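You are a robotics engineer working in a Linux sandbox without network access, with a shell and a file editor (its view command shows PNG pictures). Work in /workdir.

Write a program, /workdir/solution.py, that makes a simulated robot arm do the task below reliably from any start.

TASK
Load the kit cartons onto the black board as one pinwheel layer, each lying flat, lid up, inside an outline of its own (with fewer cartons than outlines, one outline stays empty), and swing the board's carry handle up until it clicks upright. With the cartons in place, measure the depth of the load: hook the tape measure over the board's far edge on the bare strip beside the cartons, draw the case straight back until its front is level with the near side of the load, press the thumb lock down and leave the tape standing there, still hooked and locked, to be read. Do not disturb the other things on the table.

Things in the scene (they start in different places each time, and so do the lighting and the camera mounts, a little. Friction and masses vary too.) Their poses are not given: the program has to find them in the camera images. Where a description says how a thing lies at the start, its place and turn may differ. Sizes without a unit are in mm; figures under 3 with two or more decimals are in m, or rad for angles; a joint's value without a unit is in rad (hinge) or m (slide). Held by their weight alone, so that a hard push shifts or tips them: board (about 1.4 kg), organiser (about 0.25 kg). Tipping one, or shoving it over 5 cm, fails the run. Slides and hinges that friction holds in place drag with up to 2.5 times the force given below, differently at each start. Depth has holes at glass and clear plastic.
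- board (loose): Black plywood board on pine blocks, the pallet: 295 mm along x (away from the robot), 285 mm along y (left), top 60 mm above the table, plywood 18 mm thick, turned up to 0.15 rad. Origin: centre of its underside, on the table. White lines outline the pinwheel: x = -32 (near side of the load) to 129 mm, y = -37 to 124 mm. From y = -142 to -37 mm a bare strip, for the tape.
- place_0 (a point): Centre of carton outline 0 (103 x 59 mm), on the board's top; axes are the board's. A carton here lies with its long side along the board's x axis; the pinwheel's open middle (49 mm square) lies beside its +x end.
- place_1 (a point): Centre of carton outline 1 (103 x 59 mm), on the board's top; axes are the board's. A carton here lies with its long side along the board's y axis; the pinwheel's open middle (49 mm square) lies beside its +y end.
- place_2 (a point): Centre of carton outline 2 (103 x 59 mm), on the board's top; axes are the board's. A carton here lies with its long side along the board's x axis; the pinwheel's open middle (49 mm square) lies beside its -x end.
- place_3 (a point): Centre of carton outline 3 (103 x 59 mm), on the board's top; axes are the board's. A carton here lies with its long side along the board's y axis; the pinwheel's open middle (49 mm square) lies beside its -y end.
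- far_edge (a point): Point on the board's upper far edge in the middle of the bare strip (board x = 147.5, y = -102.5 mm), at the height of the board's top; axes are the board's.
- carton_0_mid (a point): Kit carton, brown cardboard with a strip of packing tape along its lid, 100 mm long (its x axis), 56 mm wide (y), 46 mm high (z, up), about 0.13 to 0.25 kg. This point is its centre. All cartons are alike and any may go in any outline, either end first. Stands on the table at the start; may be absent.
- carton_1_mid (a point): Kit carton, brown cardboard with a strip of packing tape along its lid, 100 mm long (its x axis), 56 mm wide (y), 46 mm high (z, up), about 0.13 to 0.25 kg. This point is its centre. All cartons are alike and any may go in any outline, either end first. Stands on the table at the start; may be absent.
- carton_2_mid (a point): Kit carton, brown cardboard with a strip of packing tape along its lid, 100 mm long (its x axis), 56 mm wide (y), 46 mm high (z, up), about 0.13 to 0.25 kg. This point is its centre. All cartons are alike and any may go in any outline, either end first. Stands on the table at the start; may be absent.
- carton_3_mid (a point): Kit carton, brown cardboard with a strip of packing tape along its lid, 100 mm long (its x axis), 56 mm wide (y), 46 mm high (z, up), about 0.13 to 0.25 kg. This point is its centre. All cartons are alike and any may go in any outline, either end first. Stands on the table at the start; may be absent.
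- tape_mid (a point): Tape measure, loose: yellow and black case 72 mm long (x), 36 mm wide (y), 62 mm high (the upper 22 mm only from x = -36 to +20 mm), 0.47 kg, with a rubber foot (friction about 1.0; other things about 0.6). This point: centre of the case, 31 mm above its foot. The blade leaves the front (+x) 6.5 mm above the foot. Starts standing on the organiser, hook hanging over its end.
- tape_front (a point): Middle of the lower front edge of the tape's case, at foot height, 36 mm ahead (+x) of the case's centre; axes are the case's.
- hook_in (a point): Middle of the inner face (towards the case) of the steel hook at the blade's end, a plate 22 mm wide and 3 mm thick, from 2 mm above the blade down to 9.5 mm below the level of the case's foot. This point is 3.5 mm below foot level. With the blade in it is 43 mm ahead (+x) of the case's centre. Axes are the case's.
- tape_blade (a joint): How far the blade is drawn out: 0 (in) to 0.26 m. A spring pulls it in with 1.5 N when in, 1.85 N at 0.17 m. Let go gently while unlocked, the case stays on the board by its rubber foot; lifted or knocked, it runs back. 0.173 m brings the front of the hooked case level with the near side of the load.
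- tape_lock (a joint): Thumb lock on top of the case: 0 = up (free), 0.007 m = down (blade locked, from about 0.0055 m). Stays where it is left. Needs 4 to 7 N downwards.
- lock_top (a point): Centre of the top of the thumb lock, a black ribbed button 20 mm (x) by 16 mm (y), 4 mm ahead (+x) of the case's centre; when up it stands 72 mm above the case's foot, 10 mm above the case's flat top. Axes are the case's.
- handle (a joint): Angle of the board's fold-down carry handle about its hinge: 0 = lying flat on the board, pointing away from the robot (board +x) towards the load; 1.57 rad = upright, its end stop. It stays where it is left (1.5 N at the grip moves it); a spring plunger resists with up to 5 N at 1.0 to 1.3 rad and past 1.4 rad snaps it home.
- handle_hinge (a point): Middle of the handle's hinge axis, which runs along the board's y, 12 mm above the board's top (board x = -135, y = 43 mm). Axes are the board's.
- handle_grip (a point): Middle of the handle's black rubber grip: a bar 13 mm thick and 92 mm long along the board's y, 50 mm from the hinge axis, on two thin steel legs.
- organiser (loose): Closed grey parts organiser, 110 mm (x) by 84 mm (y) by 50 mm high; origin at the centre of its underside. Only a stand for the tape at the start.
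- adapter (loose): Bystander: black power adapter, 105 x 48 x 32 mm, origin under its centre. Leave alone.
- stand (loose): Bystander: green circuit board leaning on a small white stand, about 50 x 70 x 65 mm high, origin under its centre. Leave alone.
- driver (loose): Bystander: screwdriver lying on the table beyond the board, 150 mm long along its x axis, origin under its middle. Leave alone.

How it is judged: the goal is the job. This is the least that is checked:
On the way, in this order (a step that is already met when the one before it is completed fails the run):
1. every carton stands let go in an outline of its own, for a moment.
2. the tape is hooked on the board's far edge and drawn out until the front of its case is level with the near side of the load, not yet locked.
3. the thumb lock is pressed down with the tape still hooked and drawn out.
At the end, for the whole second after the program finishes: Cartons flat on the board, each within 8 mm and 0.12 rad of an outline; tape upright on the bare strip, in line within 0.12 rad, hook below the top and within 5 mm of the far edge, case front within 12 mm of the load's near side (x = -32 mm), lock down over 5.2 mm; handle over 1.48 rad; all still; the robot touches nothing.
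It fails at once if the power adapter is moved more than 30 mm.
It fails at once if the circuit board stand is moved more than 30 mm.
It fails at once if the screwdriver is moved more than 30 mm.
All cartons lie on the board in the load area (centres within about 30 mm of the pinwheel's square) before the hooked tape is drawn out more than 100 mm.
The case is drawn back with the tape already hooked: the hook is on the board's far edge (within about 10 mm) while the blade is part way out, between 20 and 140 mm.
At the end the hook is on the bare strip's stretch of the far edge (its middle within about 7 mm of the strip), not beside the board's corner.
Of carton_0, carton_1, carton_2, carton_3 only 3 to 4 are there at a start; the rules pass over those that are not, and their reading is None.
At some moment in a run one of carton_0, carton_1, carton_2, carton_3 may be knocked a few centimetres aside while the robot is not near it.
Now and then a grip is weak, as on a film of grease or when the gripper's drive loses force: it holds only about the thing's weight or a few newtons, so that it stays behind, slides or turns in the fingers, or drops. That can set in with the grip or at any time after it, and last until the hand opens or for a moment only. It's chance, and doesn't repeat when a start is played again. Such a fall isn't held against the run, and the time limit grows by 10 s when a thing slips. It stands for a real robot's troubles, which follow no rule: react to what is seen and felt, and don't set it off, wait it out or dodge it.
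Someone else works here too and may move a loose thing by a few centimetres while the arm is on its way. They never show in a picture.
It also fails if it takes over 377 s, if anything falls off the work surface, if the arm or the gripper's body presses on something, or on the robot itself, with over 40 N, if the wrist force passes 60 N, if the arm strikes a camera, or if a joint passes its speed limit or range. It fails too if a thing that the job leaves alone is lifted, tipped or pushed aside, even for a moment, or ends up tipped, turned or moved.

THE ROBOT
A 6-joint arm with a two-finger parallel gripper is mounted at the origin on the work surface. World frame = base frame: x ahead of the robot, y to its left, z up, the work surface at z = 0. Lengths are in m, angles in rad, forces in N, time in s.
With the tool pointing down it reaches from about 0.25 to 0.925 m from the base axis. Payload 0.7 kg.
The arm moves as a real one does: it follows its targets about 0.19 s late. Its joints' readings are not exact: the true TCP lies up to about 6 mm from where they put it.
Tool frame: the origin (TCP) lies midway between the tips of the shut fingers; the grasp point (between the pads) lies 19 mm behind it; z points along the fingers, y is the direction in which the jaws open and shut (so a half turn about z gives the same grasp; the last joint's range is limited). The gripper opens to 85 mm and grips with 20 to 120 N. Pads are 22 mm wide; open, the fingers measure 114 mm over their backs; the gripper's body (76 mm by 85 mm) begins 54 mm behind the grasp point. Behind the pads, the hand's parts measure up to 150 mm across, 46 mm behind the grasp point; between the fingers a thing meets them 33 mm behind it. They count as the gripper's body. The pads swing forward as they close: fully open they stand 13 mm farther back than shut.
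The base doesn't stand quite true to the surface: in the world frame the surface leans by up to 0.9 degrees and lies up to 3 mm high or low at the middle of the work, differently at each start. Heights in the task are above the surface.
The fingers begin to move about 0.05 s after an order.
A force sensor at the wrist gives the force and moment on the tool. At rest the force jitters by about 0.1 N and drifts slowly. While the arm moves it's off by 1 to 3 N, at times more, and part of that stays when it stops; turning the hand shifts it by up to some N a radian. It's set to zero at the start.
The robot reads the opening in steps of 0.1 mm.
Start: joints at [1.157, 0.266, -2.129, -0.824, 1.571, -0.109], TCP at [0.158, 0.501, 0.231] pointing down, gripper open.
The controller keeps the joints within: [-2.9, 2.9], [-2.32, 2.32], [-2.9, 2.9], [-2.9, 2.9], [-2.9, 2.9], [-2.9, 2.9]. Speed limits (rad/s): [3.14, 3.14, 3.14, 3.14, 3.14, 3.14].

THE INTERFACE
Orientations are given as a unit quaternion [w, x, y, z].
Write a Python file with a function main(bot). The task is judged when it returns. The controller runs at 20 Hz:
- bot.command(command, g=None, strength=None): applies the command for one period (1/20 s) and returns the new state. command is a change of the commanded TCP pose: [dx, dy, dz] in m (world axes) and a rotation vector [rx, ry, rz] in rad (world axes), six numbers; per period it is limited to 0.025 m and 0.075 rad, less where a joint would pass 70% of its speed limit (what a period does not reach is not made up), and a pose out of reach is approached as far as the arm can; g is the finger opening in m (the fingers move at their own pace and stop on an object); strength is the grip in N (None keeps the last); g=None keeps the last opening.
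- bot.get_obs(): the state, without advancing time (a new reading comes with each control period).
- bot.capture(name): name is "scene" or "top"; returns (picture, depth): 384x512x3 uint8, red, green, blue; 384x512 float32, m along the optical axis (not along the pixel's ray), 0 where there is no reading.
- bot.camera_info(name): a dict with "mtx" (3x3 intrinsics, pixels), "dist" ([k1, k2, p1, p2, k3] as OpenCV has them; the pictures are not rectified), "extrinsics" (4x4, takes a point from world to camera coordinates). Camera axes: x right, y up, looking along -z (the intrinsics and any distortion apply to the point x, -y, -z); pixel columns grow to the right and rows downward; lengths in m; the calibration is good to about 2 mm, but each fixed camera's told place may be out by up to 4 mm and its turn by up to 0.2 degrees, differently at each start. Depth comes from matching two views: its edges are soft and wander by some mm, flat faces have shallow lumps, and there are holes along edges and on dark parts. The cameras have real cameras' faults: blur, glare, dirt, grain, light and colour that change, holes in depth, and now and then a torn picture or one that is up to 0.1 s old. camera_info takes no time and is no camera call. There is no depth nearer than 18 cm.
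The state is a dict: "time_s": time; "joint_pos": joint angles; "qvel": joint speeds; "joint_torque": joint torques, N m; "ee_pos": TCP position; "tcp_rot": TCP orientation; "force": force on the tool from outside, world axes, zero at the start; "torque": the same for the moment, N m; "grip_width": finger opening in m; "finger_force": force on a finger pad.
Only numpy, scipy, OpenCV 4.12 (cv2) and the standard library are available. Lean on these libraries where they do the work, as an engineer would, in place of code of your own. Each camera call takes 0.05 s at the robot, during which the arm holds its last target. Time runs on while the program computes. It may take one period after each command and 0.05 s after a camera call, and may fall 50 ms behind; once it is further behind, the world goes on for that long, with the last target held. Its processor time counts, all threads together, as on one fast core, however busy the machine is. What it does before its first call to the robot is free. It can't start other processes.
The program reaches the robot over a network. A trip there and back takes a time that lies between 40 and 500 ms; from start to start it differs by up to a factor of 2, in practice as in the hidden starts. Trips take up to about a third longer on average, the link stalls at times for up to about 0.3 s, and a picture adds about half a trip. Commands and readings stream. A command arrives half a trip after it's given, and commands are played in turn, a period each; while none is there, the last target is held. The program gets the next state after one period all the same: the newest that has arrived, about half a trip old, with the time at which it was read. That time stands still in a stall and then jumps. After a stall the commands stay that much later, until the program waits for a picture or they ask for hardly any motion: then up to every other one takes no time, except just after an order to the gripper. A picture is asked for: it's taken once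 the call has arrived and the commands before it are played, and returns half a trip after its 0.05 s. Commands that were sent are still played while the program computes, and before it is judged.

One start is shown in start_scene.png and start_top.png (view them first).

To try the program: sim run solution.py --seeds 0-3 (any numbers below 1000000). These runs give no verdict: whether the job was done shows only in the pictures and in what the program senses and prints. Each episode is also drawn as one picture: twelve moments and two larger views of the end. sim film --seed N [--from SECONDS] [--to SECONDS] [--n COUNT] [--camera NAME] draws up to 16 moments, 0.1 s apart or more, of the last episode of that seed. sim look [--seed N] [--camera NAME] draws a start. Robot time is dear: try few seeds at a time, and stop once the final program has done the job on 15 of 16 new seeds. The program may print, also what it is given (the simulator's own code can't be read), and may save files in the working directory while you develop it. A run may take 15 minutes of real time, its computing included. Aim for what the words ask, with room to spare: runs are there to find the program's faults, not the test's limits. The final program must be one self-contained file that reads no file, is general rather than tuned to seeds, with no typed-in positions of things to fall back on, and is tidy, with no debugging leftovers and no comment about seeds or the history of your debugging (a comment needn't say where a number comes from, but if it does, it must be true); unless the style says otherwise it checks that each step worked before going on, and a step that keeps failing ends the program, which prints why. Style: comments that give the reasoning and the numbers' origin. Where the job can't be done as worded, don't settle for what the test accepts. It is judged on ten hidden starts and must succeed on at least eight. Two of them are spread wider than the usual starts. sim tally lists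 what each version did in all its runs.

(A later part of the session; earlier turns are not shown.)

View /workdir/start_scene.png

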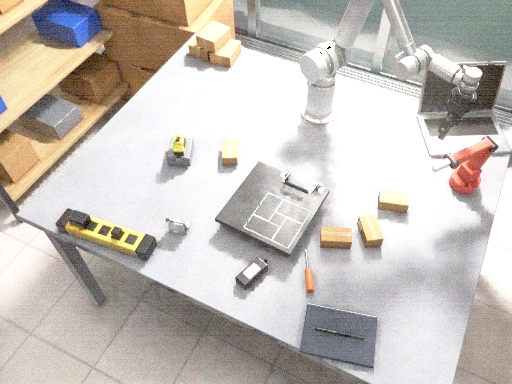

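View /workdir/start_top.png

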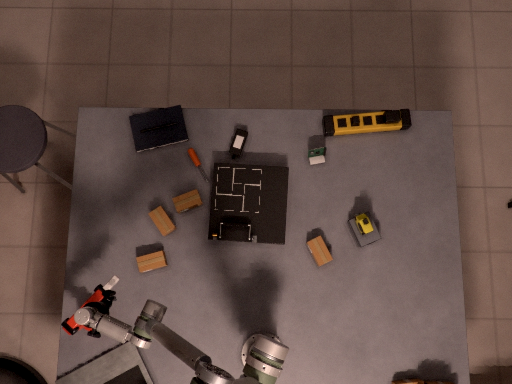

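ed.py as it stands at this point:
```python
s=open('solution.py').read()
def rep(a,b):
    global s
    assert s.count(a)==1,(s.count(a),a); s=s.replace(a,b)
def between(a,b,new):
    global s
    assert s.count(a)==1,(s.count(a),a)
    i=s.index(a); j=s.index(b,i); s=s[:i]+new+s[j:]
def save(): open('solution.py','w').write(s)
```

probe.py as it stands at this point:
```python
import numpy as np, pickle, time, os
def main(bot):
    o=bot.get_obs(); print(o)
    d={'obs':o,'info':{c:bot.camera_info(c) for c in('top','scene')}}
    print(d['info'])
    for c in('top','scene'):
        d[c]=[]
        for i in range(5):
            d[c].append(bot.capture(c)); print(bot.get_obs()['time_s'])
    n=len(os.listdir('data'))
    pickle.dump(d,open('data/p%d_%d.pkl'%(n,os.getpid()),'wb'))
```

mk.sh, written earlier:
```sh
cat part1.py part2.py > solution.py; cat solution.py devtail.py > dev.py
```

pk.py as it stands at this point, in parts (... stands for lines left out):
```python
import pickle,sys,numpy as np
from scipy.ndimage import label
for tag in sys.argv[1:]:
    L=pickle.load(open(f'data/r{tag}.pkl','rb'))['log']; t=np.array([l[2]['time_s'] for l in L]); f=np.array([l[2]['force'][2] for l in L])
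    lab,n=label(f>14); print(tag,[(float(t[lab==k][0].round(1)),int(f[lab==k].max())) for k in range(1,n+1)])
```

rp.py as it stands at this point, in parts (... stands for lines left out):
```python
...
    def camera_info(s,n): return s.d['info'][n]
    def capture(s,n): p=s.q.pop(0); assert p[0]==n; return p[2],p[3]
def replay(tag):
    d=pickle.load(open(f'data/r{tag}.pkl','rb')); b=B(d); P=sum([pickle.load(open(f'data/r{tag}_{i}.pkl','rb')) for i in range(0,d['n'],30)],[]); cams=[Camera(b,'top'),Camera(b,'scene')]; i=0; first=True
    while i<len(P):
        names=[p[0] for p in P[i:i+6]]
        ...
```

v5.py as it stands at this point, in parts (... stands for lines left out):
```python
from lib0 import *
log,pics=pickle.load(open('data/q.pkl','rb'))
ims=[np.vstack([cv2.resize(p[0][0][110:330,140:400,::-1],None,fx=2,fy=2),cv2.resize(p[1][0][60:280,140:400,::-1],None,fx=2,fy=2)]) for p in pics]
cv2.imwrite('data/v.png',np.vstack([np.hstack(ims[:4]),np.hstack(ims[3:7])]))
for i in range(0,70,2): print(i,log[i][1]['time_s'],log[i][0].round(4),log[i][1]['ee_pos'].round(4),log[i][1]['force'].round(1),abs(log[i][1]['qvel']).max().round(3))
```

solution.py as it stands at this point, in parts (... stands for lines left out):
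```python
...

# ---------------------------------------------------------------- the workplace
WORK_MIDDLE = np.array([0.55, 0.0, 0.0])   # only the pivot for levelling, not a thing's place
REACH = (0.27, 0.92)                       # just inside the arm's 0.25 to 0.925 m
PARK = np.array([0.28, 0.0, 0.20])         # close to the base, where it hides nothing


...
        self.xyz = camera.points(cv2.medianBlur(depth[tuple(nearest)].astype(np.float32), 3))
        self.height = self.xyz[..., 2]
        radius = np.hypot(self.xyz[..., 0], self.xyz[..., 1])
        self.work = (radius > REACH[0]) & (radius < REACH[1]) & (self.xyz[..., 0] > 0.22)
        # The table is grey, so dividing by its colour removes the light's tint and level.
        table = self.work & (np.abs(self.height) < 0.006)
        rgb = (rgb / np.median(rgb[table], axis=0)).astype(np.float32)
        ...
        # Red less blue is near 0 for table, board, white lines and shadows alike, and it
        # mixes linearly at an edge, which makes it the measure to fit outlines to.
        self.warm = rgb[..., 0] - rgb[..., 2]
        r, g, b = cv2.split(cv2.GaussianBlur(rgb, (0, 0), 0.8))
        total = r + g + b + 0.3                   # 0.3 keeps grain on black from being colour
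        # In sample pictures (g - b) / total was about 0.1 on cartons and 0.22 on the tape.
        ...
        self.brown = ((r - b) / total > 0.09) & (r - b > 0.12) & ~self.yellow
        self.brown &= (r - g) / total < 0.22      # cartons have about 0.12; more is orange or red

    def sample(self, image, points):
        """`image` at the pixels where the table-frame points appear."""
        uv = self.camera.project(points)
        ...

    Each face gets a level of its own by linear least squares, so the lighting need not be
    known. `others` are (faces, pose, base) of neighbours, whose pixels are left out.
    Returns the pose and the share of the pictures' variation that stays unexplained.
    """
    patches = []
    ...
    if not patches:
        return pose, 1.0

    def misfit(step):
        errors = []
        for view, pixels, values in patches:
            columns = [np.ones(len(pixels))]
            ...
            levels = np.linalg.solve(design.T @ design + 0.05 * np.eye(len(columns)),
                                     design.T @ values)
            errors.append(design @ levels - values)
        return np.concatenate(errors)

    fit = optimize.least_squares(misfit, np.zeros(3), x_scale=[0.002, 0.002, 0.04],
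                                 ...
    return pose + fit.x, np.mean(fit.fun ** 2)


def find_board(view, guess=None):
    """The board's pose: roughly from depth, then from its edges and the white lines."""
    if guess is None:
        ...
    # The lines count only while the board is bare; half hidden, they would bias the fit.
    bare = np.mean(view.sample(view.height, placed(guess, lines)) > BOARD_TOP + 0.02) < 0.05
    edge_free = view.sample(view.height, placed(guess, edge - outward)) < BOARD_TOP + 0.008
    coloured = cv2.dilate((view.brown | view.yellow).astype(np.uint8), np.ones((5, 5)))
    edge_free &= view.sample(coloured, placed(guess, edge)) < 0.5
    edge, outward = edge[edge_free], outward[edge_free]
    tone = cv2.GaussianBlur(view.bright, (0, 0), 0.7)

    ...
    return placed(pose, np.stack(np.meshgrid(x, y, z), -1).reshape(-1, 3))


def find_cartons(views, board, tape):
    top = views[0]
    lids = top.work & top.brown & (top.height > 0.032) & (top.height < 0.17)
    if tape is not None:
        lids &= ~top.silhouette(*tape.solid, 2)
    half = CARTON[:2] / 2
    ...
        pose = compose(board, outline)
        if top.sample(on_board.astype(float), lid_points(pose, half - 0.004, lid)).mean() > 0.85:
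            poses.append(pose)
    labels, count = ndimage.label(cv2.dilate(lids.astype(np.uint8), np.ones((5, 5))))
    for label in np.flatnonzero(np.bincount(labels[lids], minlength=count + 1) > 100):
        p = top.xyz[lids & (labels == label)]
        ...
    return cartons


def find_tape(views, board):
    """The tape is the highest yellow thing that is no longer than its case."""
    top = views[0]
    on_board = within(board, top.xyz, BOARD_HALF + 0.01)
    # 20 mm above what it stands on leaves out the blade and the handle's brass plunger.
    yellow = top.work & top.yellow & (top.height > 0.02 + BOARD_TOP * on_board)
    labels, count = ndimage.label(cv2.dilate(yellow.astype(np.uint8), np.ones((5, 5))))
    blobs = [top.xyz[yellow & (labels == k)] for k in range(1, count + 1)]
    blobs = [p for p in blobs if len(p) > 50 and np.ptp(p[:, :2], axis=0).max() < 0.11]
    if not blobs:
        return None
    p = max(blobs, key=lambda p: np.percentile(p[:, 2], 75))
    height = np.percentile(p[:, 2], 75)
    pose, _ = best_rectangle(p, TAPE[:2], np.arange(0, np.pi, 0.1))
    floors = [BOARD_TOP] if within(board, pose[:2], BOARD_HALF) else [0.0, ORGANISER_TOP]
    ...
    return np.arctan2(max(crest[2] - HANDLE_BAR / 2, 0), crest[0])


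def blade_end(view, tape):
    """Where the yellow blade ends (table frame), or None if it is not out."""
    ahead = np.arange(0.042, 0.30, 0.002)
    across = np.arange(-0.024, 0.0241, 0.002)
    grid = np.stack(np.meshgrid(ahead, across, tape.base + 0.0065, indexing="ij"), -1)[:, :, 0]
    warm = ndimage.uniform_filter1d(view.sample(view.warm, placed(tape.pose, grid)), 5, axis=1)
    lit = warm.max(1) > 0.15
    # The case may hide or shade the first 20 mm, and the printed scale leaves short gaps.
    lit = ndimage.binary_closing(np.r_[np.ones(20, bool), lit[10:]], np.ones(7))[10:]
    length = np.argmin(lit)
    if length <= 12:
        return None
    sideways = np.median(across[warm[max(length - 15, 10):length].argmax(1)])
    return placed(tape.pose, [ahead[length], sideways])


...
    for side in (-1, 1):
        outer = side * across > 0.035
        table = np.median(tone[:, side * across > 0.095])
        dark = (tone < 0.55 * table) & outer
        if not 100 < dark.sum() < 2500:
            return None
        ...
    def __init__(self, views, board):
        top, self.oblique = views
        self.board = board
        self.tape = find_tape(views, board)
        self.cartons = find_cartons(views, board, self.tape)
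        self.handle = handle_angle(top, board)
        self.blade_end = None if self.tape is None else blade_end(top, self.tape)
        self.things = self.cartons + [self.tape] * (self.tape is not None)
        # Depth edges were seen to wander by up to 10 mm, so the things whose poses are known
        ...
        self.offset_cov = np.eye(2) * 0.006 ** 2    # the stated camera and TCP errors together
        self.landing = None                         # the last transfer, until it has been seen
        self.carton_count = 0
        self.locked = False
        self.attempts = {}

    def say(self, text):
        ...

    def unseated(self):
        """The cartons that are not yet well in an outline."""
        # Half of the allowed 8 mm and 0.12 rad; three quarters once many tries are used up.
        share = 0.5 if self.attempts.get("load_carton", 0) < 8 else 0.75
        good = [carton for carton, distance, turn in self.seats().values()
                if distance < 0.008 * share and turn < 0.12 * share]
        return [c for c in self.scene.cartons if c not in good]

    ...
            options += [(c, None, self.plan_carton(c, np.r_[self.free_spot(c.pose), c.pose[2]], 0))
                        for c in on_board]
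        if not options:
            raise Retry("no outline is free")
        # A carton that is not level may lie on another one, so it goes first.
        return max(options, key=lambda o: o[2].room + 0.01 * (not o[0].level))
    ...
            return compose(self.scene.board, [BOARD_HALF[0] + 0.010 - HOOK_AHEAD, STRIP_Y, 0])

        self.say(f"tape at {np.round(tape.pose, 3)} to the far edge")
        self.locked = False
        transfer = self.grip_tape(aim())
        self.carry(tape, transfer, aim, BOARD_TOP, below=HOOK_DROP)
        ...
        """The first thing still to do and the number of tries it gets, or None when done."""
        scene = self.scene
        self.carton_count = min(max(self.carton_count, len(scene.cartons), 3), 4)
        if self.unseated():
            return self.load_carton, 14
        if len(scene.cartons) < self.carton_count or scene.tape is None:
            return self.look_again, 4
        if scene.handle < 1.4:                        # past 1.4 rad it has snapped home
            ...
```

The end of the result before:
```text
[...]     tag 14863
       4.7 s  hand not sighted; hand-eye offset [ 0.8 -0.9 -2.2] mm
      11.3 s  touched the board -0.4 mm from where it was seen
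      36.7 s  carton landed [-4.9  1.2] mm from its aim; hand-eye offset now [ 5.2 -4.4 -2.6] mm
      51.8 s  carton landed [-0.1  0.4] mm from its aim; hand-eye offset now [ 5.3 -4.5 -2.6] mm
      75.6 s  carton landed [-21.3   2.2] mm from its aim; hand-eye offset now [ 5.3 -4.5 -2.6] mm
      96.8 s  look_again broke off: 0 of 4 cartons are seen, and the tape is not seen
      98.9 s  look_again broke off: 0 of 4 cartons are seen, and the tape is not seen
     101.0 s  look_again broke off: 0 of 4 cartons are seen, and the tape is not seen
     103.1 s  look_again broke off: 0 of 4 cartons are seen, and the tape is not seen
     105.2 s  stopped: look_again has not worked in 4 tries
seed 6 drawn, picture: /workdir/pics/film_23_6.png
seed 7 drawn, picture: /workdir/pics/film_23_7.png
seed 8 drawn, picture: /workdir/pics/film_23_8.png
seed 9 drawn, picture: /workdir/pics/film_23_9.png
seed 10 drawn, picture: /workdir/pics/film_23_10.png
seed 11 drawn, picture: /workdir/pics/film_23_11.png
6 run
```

```bash
cd /workdir; cat > t5.py <<'E'
from rp import *
rows=[]
for a in sys.argv[1:]:
  tag,t0=a.split('@')
  for kind,t,V,bd in replay(tag):
    if kind=='look' and t>=float(t0):
        top=V[0]; d=pickle.load(open(f'data/r{tag}.pkl','rb')); P=sum([pickle.load(open(f'data/r{tag}_{i}.pkl','rb')) for i in range(0,d['n'],30)],[])
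        ps=[p for p in P if p[1]==t]; m=np.zeros((384,512,3),np.uint8); m[top.brown]=(0,100,200); m[top.yellow]=(0,255,255)
        sc=Scene(V,bd); print(tag,t,[(c.pose*1e3,c.level) for c in sc.cartons],[p[2].mean((0,1)) for p in ps])
        rows.append(np.hstack([ps[0][2][...,::-1],ps[3][2][...,::-1],m,hcol(top.height)])); break
cv2.imwrite('data/v.png',np.vstack(rows))
E
python3 t5.py 44197@0 44197@30 44197@36 14863@70 14863@90 5625@165; grep -A40 "seed 9:" out2.txt | cut -c1-200 | head -22;  grep -B2 -A3 "no outline" out2.txt | cut -c1-220
```

View /workdir/data/v.png

```text
44197 2.8417 [(array([ 546.2, -389.1,  191.8]), np.True_)] [array([207.1, 198.5, 190.2]), array([207. , 198.4, 189.9]), array([209.3, 201. , 192.6]), array([128.7, 122.1, 113.5]), array([137.5, 130.7, 121.7]), array([137.6, 130.8, 121.7])]
44197 34.375 [] [array([203.7, 194.9, 186.4]), array([205.7, 197.1, 188.6]), array([206.6, 198.1, 189.7]), array([138.5, 131.7, 122.5]), array([136.9, 130.1, 121. ]), array([137. , 130.2, 121.1])]
44197 36.375 [] [array([206.7, 198.1, 189.7]), array([205.8, 197.2, 188.8]), array([206.4, 197.9, 189.5]), array([134.6, 127.9, 118.9]), array([132.8, 126.1, 117.2]), array([136.9, 130.1, 121. ])]
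14863 73.8333 [(array([ 607.4,  117.1, 3006.9]), np.True_)] [array([222.5, 218.8, 210.2]), array([208.4, 204. , 194.3]), array([212.8, 208.4, 198.9]), array([117.7, 114.4, 106.9]), array([116.1, 112.8, 105.4]), array([123. , 119.5, 111.8])]
14863 95.0083 [] [array([221.6, 217.9, 209.2]), array([210.4, 206.1, 196.7]), array([218.9, 214.8, 205.6]), array([116.1, 112.8, 105.4]), array([119.5, 116. , 108.5]), array([118.3, 114.9, 107.4])]
5625 172.5917 [(array([ 650.8,   82.1, 1656.9]), np.True_), (array([ 625.1,  167.3, 3211.4]), np.True_), (array([ 539.9,  140. , 4817.1]), np.True_)] [array([87.6, 79.9, 78.8]), array([84.4, 76.9, 75.9]), array([83.7, 76.2, 75.2]), array([147.1, 144. , 137. ]), array([143.1, 140. , 133.3]), array([143.1, 140. , 133.3])]
seed 9: ran (58.96 s, 3.17 s of it while the program computed)
  peaks (forces smoothed over 0.04 s; joint_speed as a share of its limit): {'wrist_N': 20.21, 'joint_speed': 0.46}; upsets: ['carton_3 knocked at 43.2 s', 'carton_0 was moved 22 mm at 44.5 s']
  printed:
    tag 44197
       4.3 s  hand sighted; hand-eye offset [-4.5 -2.8  0.3] mm
      10.9 s  touched the board -0.1 mm from where it was seen
      14.3 s     -> load_carton seats {} n=1 lvl=T handle 0.21 board [0.5675 0.0276 0.0832] tape [ 0.2734 -0.3567  1.7006] False blade None
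      14.3 s  carton at [ 0.546 -0.389  0.195] to outline 3, gripped 0 mm off centre, 15 mm of room
      35.8 s     -> look_again seats {} n=0 lvl= handle 0.20 board [0.5688 0.028  0.0823] tape [ 0.2813 -0.3718 -1.4422] False blade [ 0.2868 -0.601 ]
      35.8 s  look_again broke off: 0 of 3 cartons are seen, and the tape is seen
      37.8 s     -> look_again seats {} n=0 lvl= handle 0.22 board [0.5688 0.028  0.0817] tape [ 0.2819 -0.3718 -1.4375] False blade [ 0.2885 -0.601 ]
      37.8 s  look_again broke off: 0 of 3 cartons are seen, and the tape is seen
      39.8 s     -> load_carton seats {} n=1 lvl=F handle 0.21 board [0.5689 0.028  0.0824] tape [ 0.2723 -0.356   1.6767] False blade None
      39.8 s  carton at [0.54  0.301 0.   ] to outline 3, gripped 0 mm off centre, 5 mm of room
      49.5 s  load_carton broke off: the fingers closed to 36 mm, not on the thing's width
      53.4 s     -> look_again seats {} n=0 lvl= handle 0.21 board [0.5689 0.0279 0.0821] tape [ 0.2817 -0.3718 -1.4486] False blade [ 0.2857 -0.601 ]
      53.4 s  look_again broke off: 0 of 3 cartons are seen, and the tape is seen
      55.2 s     -> look_again seats {} n=0 lvl= handle 0.20 board [0.5689 0.0279 0.0817] tape [ 0.2725 -0.3562  1.6927] False blade None
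      55.2 s  look_again broke off: 0 of 3 cartons are seen, and the tape is seen
      57.3 s     -> look_again seats {} n=0 lvl= handle 0.20 board [0.5688 0.028  0.0814] tape [ 0.2728 -0.3562  1.7052] False blade None
      57.3 s  stopped: look_again has not worked in 4 tries
seed 10: ran (162.09 s, 4.62 s of it while the program computed)
     150.0 s  tape at [0.55  0.419 5.392] to the far edge
     174.3 s     -> load_carton seats {1: (4.3, 0.001), 2: (1.5, 0.015), 3: (3.6, 0.02)} n=3 lvl=TTT handle 1.52 board [0.5531 0.0645 0.0849] tape [ 0.1144 -0.1021  0.0166] True blade None
     174.3 s  load_carton broke off: no outline is free
     176.6 s     -> draw_tape seats {1: (4.4, 0.0), 2: (1.4, 0.014), 3: (3.7, 0.018)} n=3 lvl=TTT handle 1.58 board [0.5531 0.0645 0.085 ] tape [ 0.1143 -0.1022  0.0167] True blade None
     196.1 s     -> press_lock seats {1: (4.2, 0.001), 2: (1.4, 0.014), 3: (3.6, 0.018)} n=3 lvl=TTT handle 1.53 board [0.5531 0.0644 0.084 ] tape [-0.0661 -0.1017  0.0185] True blade [ 0.144  -0.1038]
     202.2 s  lock pressed to 65.0 mm over the board
```

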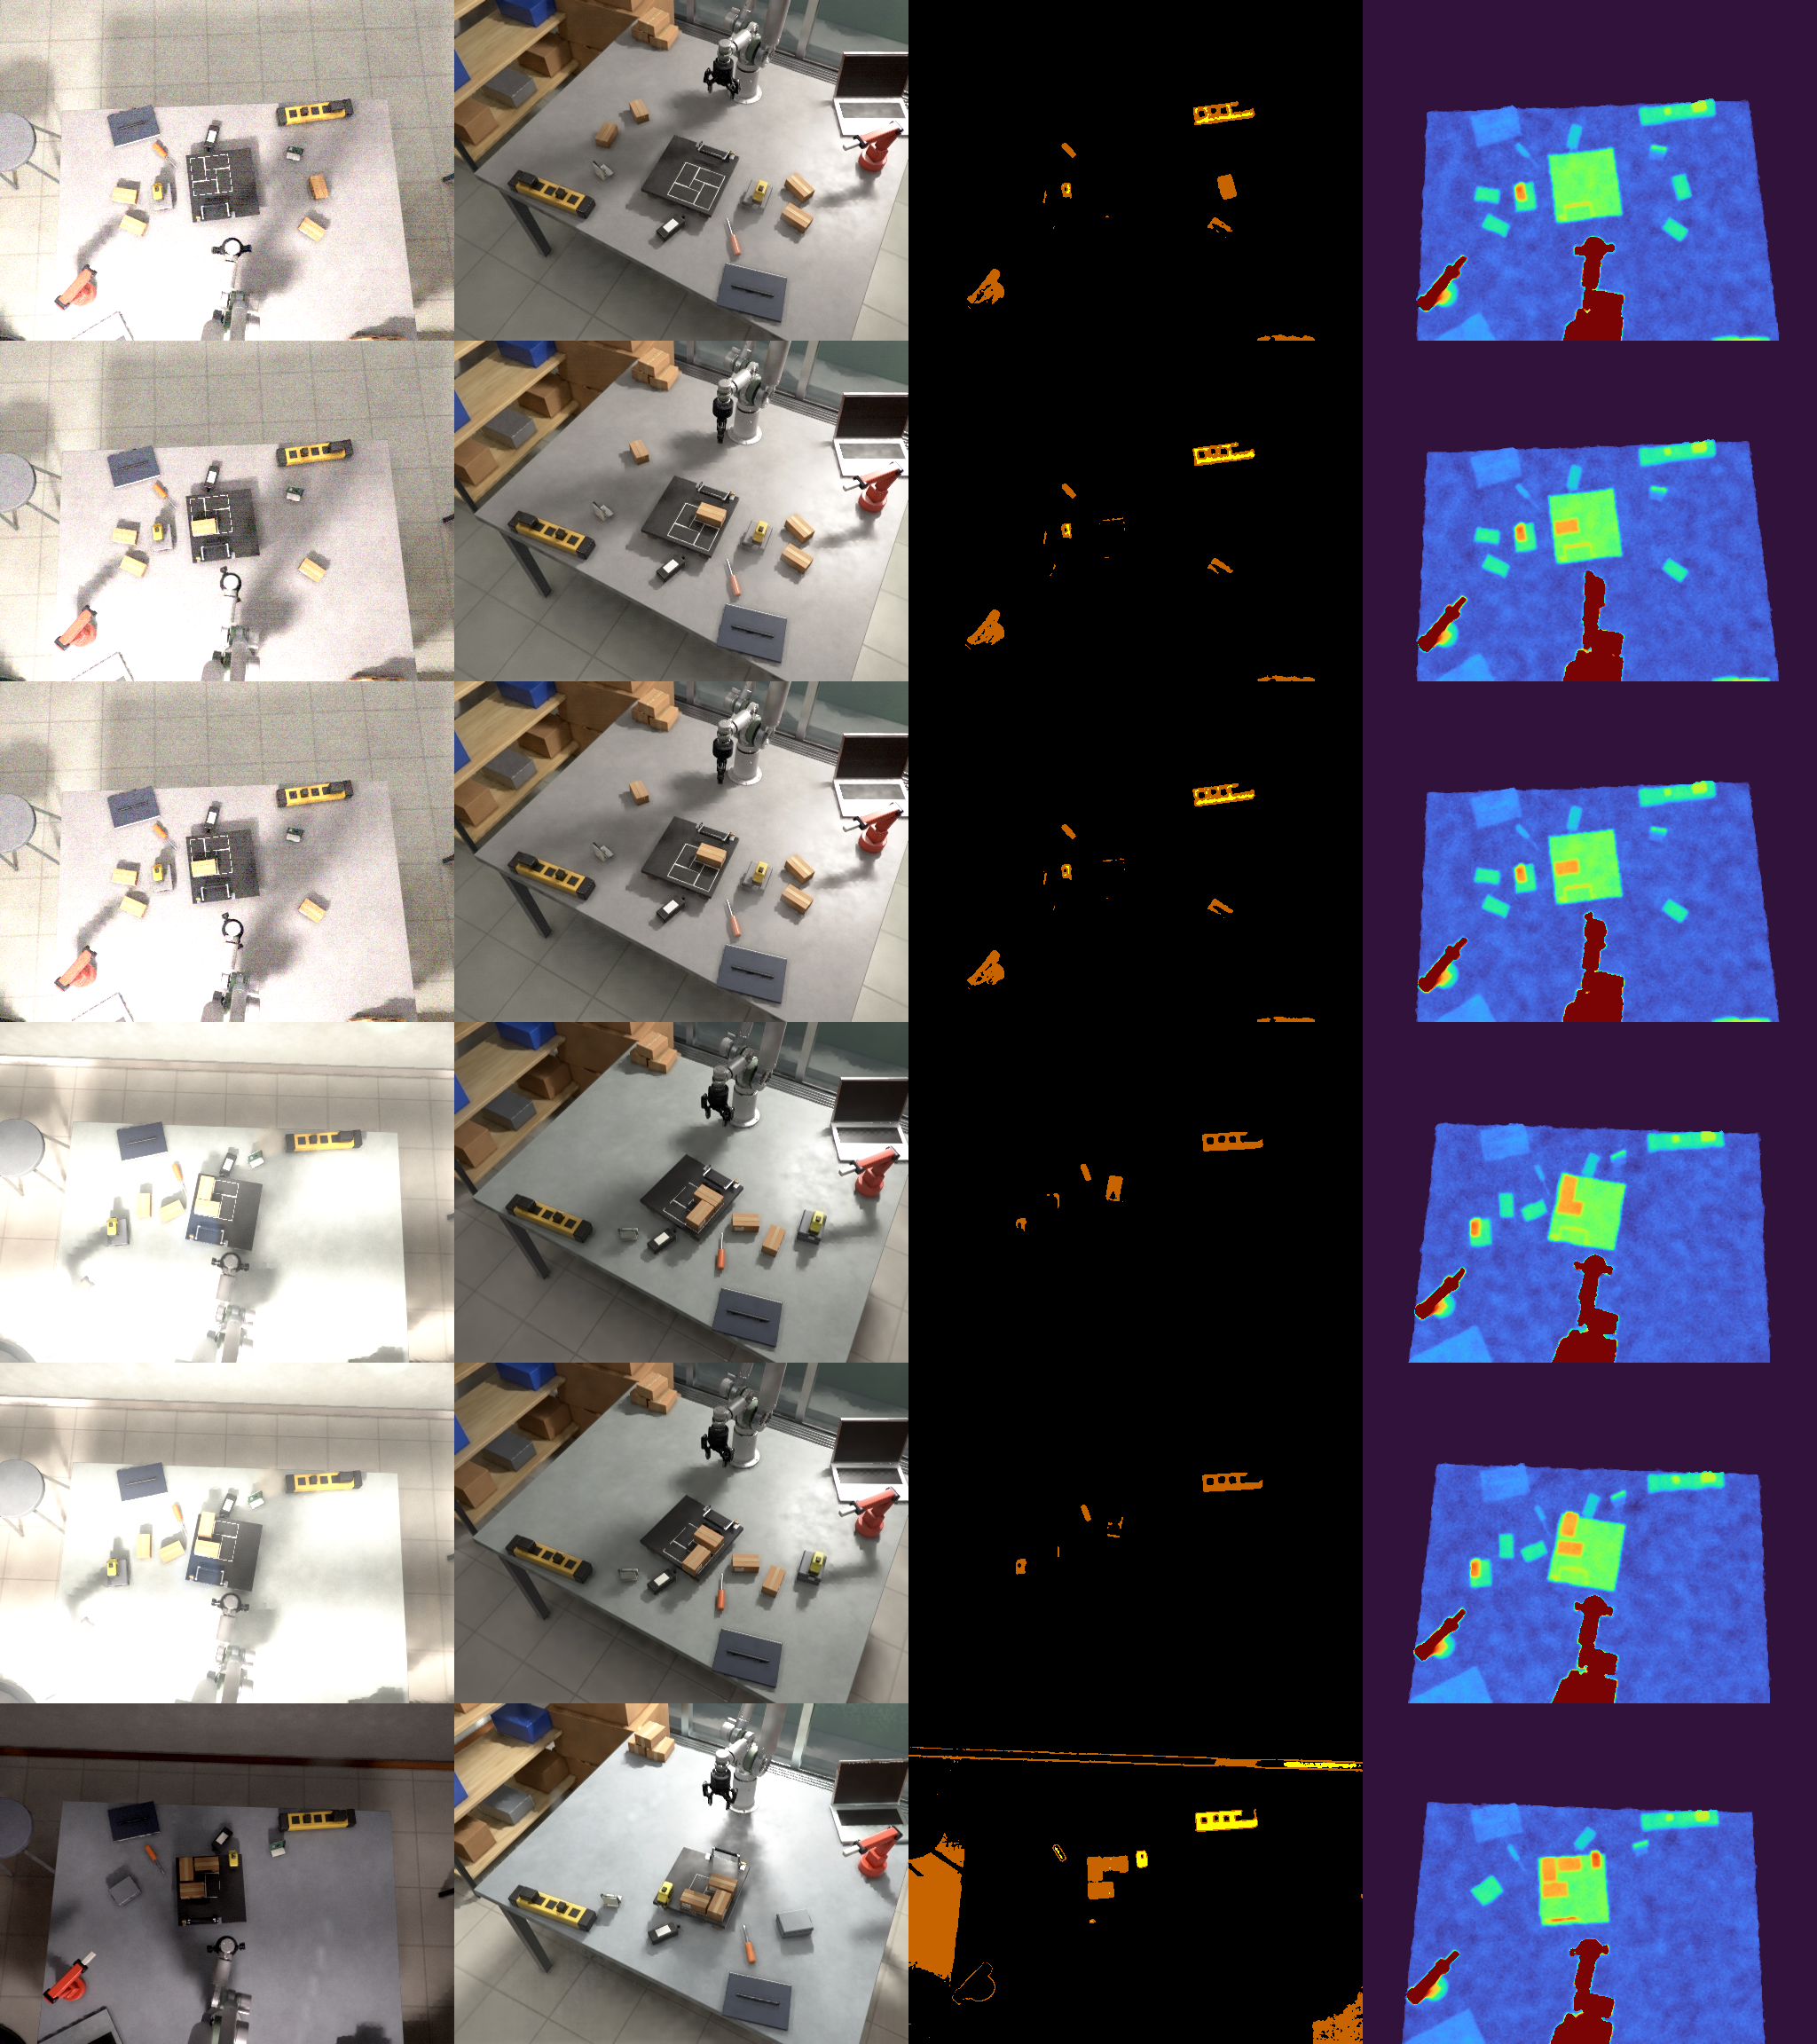

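```bash
cd /workdir; cat > e4.py <<'E'
from ed import *
rep("""        self.work = (radius > REACH[0]) & (radius < REACH[1]) & (self.xyz[..., 0] > 0.22)
""","""        self.work = (radius < REACH) & (self.xyz[..., 0] > WORK_X[0]) & (self.xyz[..., 0] < WORK_X[1])
""")
rep("REACH = (0.27, 0.92)                       # just inside the arm's 0.25 to 0.925 m\n",
"""REACH = 0.92                               # just inside the arm's 0.925 m
WORK_X = (0.24, 0.83)                      # leaves out the clutter along the table's two edges
""")
between("        r, g, b = cv2.split(","    def sample(",'''        r, g, b = cv2.split(cv2.GaussianBlur(rgb, (0, 0), 0.9))
        total = r + g + b + 0.3                   # 0.3 keeps grain on black from being colour
        # In well-exposed sample pictures `tint` was about 0.18 on cartons and 0.27 on the tape,
        # `yellowness` 0.1 and 0.2. A red or orange thing has twice a carton's 0.1 of r - g.
        self.tint = np.where((r - g) / total < 0.2, np.minimum((r - b) / total, (r - b) * 0.7), 0)
        self.yellowness = (g - b) / total

''')
rep('''def find_cartons(views, board, tape):
    top = views[0]
    lids = top.work & top.brown & (top.height > 0.032) & (top.height < 0.17)
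''','''def colour_masks(views, board):
    """The top view's pixels on cartons or the tape, and those of them that are yellow.

    Either camera can be overexposed or veiled by glare. That only ever takes colour away, so
    each point gets the stronger colour of the two views, and the limits follow what is left.
    """
    top, oblique = views
    floor = BOARD_TOP * within(board, top.xyz, BOARD_HALF)
    # 25 mm above the floor leaves out the blade, the screwdriver and the handle's brass plunger.
    raised = top.work & (top.height > floor + 0.025) & (top.height < 0.17)
    points = top.xyz[raised]
    seen = np.abs(oblique.sample(oblique.height, points) - points[:, 2]) < 0.012
    tint, yellowness = top.tint.copy(), top.yellowness.copy()
    tint[raised] = np.maximum(tint[raised], seen * oblique.sample(oblique.tint, points))
    yellowness[raised] = np.maximum(yellowness[raised],
                                    seen * oblique.sample(oblique.yellowness, points))
    coloured = raised & (tint > np.clip(0.4 * np.percentile(tint[raised], 70), 0.02, 0.08))
    if not coloured.any():
        return coloured, coloured
    return coloured, coloured & (yellowness > min(1.5 * np.median(yellowness[coloured]), 0.15))


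def find_cartons(views, board, tape, coloured):
    top = views[0]
    lids = coloured & (top.height > 0.032)
''')
between("def find_tape(","    labels, count",'''def find_tape(views, board, yellow):
    """The tape is the yellow patch that stands highest over its floor and is not too long."""
    top = views[0]
''')
rep("len(p) > 50 and","len(p) > 40 and")
rep("    p = max(blobs, key=lambda p: np.percentile(p[:, 2], 75))\n",
"    p = max(blobs, key=lambda p: np.percentile(p[:, 2] - BOARD_TOP * within(board, p, BOARD_HALF), 75))\n")
rep('''        self.tape = find_tape(views, board)
        self.cartons = find_cartons(views, board, self.tape)
''','''        coloured, yellow = colour_masks(views, board)
        self.tape = find_tape(views, board, yellow)
        self.cartons = find_cartons(views, board, self.tape, coloured)
''')
rep("blade_end(top, self.tape)","blade_end(views, self.tape)")
rep('''def blade_end(view, tape):
    """Where the yellow blade ends (table frame), or None if it is not out."""
''','''def blade_end(views, tape):
    """Where the yellow blade ends (table frame), or None if it is not out."""
    case = lid_points(tape.pose, [0.03, 0.012], tape.base + 0.056)
    level, view = max(((np.median(v.sample(v.warm, case)), v) for v in views), key=lambda o: o[0])
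''')
rep("lit = warm.max(1) > 0.15","lit = warm.max(1) > 0.2 * level               # low, as the cartons may shade the blade")
rep("    sideways = np.median(across[warm[max(length - 15, 10):length].argmax(1)])\n",
'''    profile = warm[max(length - 20, 10):length].mean(0)
    sideways = np.average(across, weights=np.maximum(profile - profile.max() / 2, 0) + 1e-9)
''')
rep('''    coloured = cv2.dilate((view.brown | view.yellow).astype(np.uint8), np.ones((5, 5)))
    edge_free &= view.sample(coloured, placed(guess, edge)) < 0.5
''','''    loaded = (view.height > BOARD_TOP + 0.025) | (view.tint > 0.1)
    loaded = cv2.dilate(loaded.astype(np.uint8), np.ones((5, 5)))
    edge_free &= view.sample(loaded, placed(guess, edge)) < 0.5
''')
rep("dark = (tone < 0.55 * table) & outer","dark = (tone < (table + np.percentile(tone[:, outer], 3)) / 2) & outer")
rep("    def misfit(step):\n","    def misfits(step):\n")
between("        return np.concatenate(errors)","def find_board",'''        return errors

    def weighted(step, weights):
        return np.concatenate([w * e for w, e in zip(weights, misfits(step))])

    step, weights = np.zeros(3), np.ones(len(patches))
    for _ in range(2):             # the second pass trusts a grainy or washed-out picture less
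        step = optimize.least_squares(weighted, step, args=(weights,), x_scale=[0.002, 0.002, 0.04],
                                      loss="soft_l1", f_scale=0.4, ftol=1e-3, max_nfev=15).x
        spreads = np.array([e.std() for e in misfits(step)])
        weights = 0.3 / (spreads + 0.1)
    return pose + step, spreads.mean()


''')
rep("the share of the pictures' variation that stays unexplained.","what stays unexplained, as a share of the pictures' spread.")
between("        # Half of the allowed 8 mm","        good = [",'''''')
rep("if distance < 0.008 * share and turn < 0.12 * share]","if distance < 0.008 * self.share and turn < 0.12 * self.share]")
rep("        self.locked = False\n        self.attempts","        self.share = 0.5                            # of the cartons' 8 mm and 0.12 rad tolerance\n        self.locked = False\n        self.attempts")
rep('''        if self.unseated():
            return self.load_carton, 14
''','''        # Once the layer is complete, or after many tries, only a clear error is worth a regrip.
        if self.attempts.get("load_carton", 0) >= 8 or (scene.cartons and not self.unseated()):
            self.share = 0.75
        if self.unseated():
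            return self.load_carton, 14
''')
save()
E
python3 e4.py; sh mk.sh
cat > probe.py <<'E'
import numpy as np, pickle, os
def main(bot):
    d={'info':{c:bot.camera_info(c) for c in('top','scene')}}
    for c in('top','scene'): d[c]=[bot.capture(c) for i in range(3)]
    tag='%d'%(abs(bot.camera_info('top')['extrinsics'][0][3])*1e6%1e5); print('tag',tag)
    pickle.dump(d,open('data/s%s.pkl'%tag,'wb'))
E
sim run probe.py --seeds 100-129 | grep -E "seed|tag" | paste - - | awk '{print $2,$NF}' > tags.txt
cat > t6.py <<'E'
from solution import *
import pickle,sys,time
np.set_printoptions(precision=1,suppress=True,linewidth=200)
class B:
    def __init__(s,d): s.d=d; s.k=0
    def camera_info(s,n): return s.d['info'][n]
    def capture(s,n): s.k+=1; return s.d[n][s.k%3]
ims=[]
for l in open('tags.txt'):
    seed,tag=l.split(); d=pickle.load(open(f'data/s{tag}.pkl','rb')); b=B(d); cams=[Camera(b,n) for n in('top','scene')]; V=[c.view() for c in cams]
    bd=find_board(V[0]); b2=find_board(V[1],find_board(V[1])); sh=bd[:2]-b2[:2]; cams[1].pos[:2]+=sh; V[1].xyz[...,:2]+=sh
    t=time.time(); sc=Scene(V,bd); t=time.time()-t
    dis=[np.abs(fit_solid(V[:1],*c.solid,[o.solid for o in sc.things if o is not c])[0]-fit_solid(V[1:],*c.solid,[o.solid for o in sc.things if o is not c])[0]) for c in sc.things]
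    print(seed,'board',bd*1e3,(b2-bd)*1e3,'h%.2f'%sc.handle,len(sc.cartons),''.join('FT'[int(c.level)] for c in sc.things),sc.tape and (sc.tape.pose[:2]*1e3,round(float(wrap(sc.tape.pose[2])),2),sc.tape.base),sc.blade_end,np.max(dis,0)*1e3,'%.2f'%t)
    im=np.ascontiguousarray(d['top'][0][0][...,::-1])
    for th in sc.things: cv2.polylines(im,[np.int32(cams[0].project(placed(th.pose,np.array([(1,1,0),(-1,1,0),(-1,-1,0),(1,-1,0)])*th.size/2+[0,0,th.base+.046]))+.5)],True,(255,0,0) if th is sc.tape else (0,255,0))
    ims.append(np.vstack([im[110:300,80:420],cv2.resize(d['scene'][0][0][90:320,90:450,::-1],(340,190))]))
cv2.imwrite('data/v.png',np.vstack([np.hstack(ims[i:i+6]) for i in range(0,30,6)]))
E
OMP_NUM_THREADS=1 python3 t6.py
```

View /workdir/data/v.png

```text
100: board [ 567.2   39.9 -137.3] [0.3 7.  2.1] h0.28 4 TFTTT (array([ 631.3, -239.2]), 0.75, 0.05) None [ 1.5  1.7 18.2] 0.90
101: board [566.9 -15.5  27. ] [2.2 1.9 0.6] h0.04 3 TTTT (array([593.3, 351.7]), 0.27, 0.05) None [ 1.   1.3 12.6] 0.84
102: board [567.3   0.8 -61.2] [-8.  -4.  -2.2] h0.17 3 TTTT (array([ 455.2, -385.9]), -0.12, 0.05) None [ 1.6  3.5 53.2] 0.59
103: board [556.5  -7.2 107.9] [ -2.4 -15.9   1.7] h0.29 3 TTTT (array([478.5, 380.4]), -0.25, 0.05) None [ 1.5  2.7 56.6] 0.58
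104: board [ 548.7  -54.7 -111.7] [ 8.1 -0.4  1. ] h0.00 4 TTTTT (array([519.4, 446.3]), 0.73, 0.05) None [ 2.   1.2 41.2] 0.94
105: board [561.8 -34.6  -1.2] [-10.2 -11.2   1.7] h0.04 3 TTTT (array([ 385.6, -309.7]), -0.57, 0.05) None [  2.3   1.  128. ] 0.67
106: board [536.6  82.7  -9.9] [0.4 2.4 2.1] h0.34 3 TTTT (array([469.2, 492.1]), -0.04, 0.05) None [ 2.3  1.2 45. ] 0.61
107: board [552.6  79.5  69.3] [-0.5  6.4  2.7] h0.11 4 TTTTT (array([337.5, 364.6]), 0.54, 0.05) None [ 1.7  1.3 33. ] 0.79
108: board [558.1 -23.9 -45.3] [-3.4  2.8 -2.4] h0.02 3 TTTT (array([570.5, 195.1]), -0.11, 0.05) None [ 1.2  0.6 29. ] 0.59
109: board [549.6 -30.7 -49.8] [ 2.  13.6 -1.5] h0.15 3 TTTT (array([ 585. , -375.1]), 0.66, 0.05) None [ 1.3  2.3 41. ] 0.56
110: board [555.4  73.5   2.2] [ 11.6   4.5 -10.1] h0.00 3 TTTT (array([ 434.3, -283.6]), -0.07, 0.05) [ 0.6 -0.3] [ 3.5  3.9 21.1] 0.62
111: board [542.6  86.3  45.5] [-0.1  8.   0.3] h0.25 3 TTTT (array([ 581.1, -289.4]), 0.67, 0.05) None [ 1.8  2.1 25.2] 0.71
112: board [ 569.8   34.1 -141.8] [ 1.2 -7.3 -0.9] h0.00 3 TTTT (array([ 547.4, -317.4]), -0.19, 0.05) None [ 2.1  1.7 70.8] 0.87
113: board [567.1  55.3  32.8] [-5.3  0.4 -0.6] h0.06 4 TTTTT (array([412.8, 342.6]), -0.18, 0.05) None [ 1.3  1.5 36. ] 1.07
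114: board [557.7   2.   62.3] [ 3.1 12.6 -0.3] h0.18 3 TTTT (array([386.7, 371.9]), 0.01, 0.05) None [ 0.7  0.7 23.7] 0.67
115: board [557.3  72.1  97. ] [ 1.1 -7.1 -2. ] h0.00 4 TTTTT (array([375.6, 366.9]), 0.67, 0.05) None [ 1.   1.6 35.8] 0.78
116: board [537.6 108.4 133.9] [ 2.7 -0.6  1.7] h0.16 3 TTTT (array([ 565.2, -262.1]), -0.73, 0.05) None [ 2.6  3.  99.7] 0.74
117: board [565.8   2.  -45.7] [-2.6 -2.9  3.3] h0.16 4 TTTTT (array([588.6, 307.8]), -0.61, 0.05) None [ 2.1  0.9 58. ] 0.77
118: board [559.5 -43.3 -85.8] [-1.4 -3.9  4.7] h0.13 3 TTTT (array([620.6, 250.8]), 0.36, 0.05) None [ 3.4  2.5 21.2] 0.97
119: board [ 573.6    8.  -107.9] [ 0.5 -8.4  2.1] h0.25 3 TTTT (array([ 563.1, -349.5]), 0.58, 0.05) None [ 1.3  1.7 13.3] 0.69
120: board [566.6 -34.1  46.3] [ 2.5  5.7 -1.1] h0.15 4 TTTTT (array([608.8, 218.4]), 0.66, 0.05) None [ 1.6  1.5 43.5] 0.72
121: board [554.9 -30.   21.5] [ 1.4 11.5  2.6] h0.20 4 TTTTT (array([439.1, 482.6]), -0.1, 0.05) None [ 1.   1.9 10.2] 1.00
122: board [554.5   5.4 -88.9] [8.4 5.  0.4] h0.24 4 TTTTT (array([329.2, 276.7]), -0.17, 0.05) None [ 1.1  1.1 15.5] 1.03
123: board [546.   87.3 -91. ] [-3.  -2.5 -5.3] h0.00 4 TTTTT (array([515.6, 388. ]), -0.38, 0.05) [0.6 0.3] [ 2.1  1.9 55.5] 1.20
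124: board [574.   12.6  73.1] [-9.1  7.6  0.7] h0.23 4 TTTTT (array([ 554.6, -344.8]), -0.5, 0.05) None [  2.    1.8 115.4] 1.10
125: board [538.6  56.2 -91.5] [ 4.3 -3.7 -4.1] h0.00 3 TTTT (array([ 404.3, -322.2]), -0.33, 0.05) None [ 1.1  1.3 89.4] 0.99
126: board [556.8  81.6 146.7] [0.7 8.7 1. ] h0.00 3 TTTT (array([ 537.7, -175.8]), 0.08, 0.05) None [ 1.3  4.1 48.7] 0.63
127: board [554.3 -15.9 123.6] [-9.4 -1.9  2.1] h0.12 4 TTTTT (array([ 573.9, -359.4]), 0.38, 0.05) None [ 1.7  1.2 33.5] 0.72
128: board [565.4  44.3 -24.2] [-0.8  4.2 -7.5] h0.00 4 TTTTT (array([498.4, 461.1]), -0.46, 0.05) None [ 2.2  2.  60.5] 0.74
129: board [552.9 -14.9 121.4] [ 6.9 -4.7 -6. ] h0.22 4 TTTTT (array([ 501.9, -323. ]), 0.22, 0.05) None [ 2.   1.4 33.5] 0.74
```

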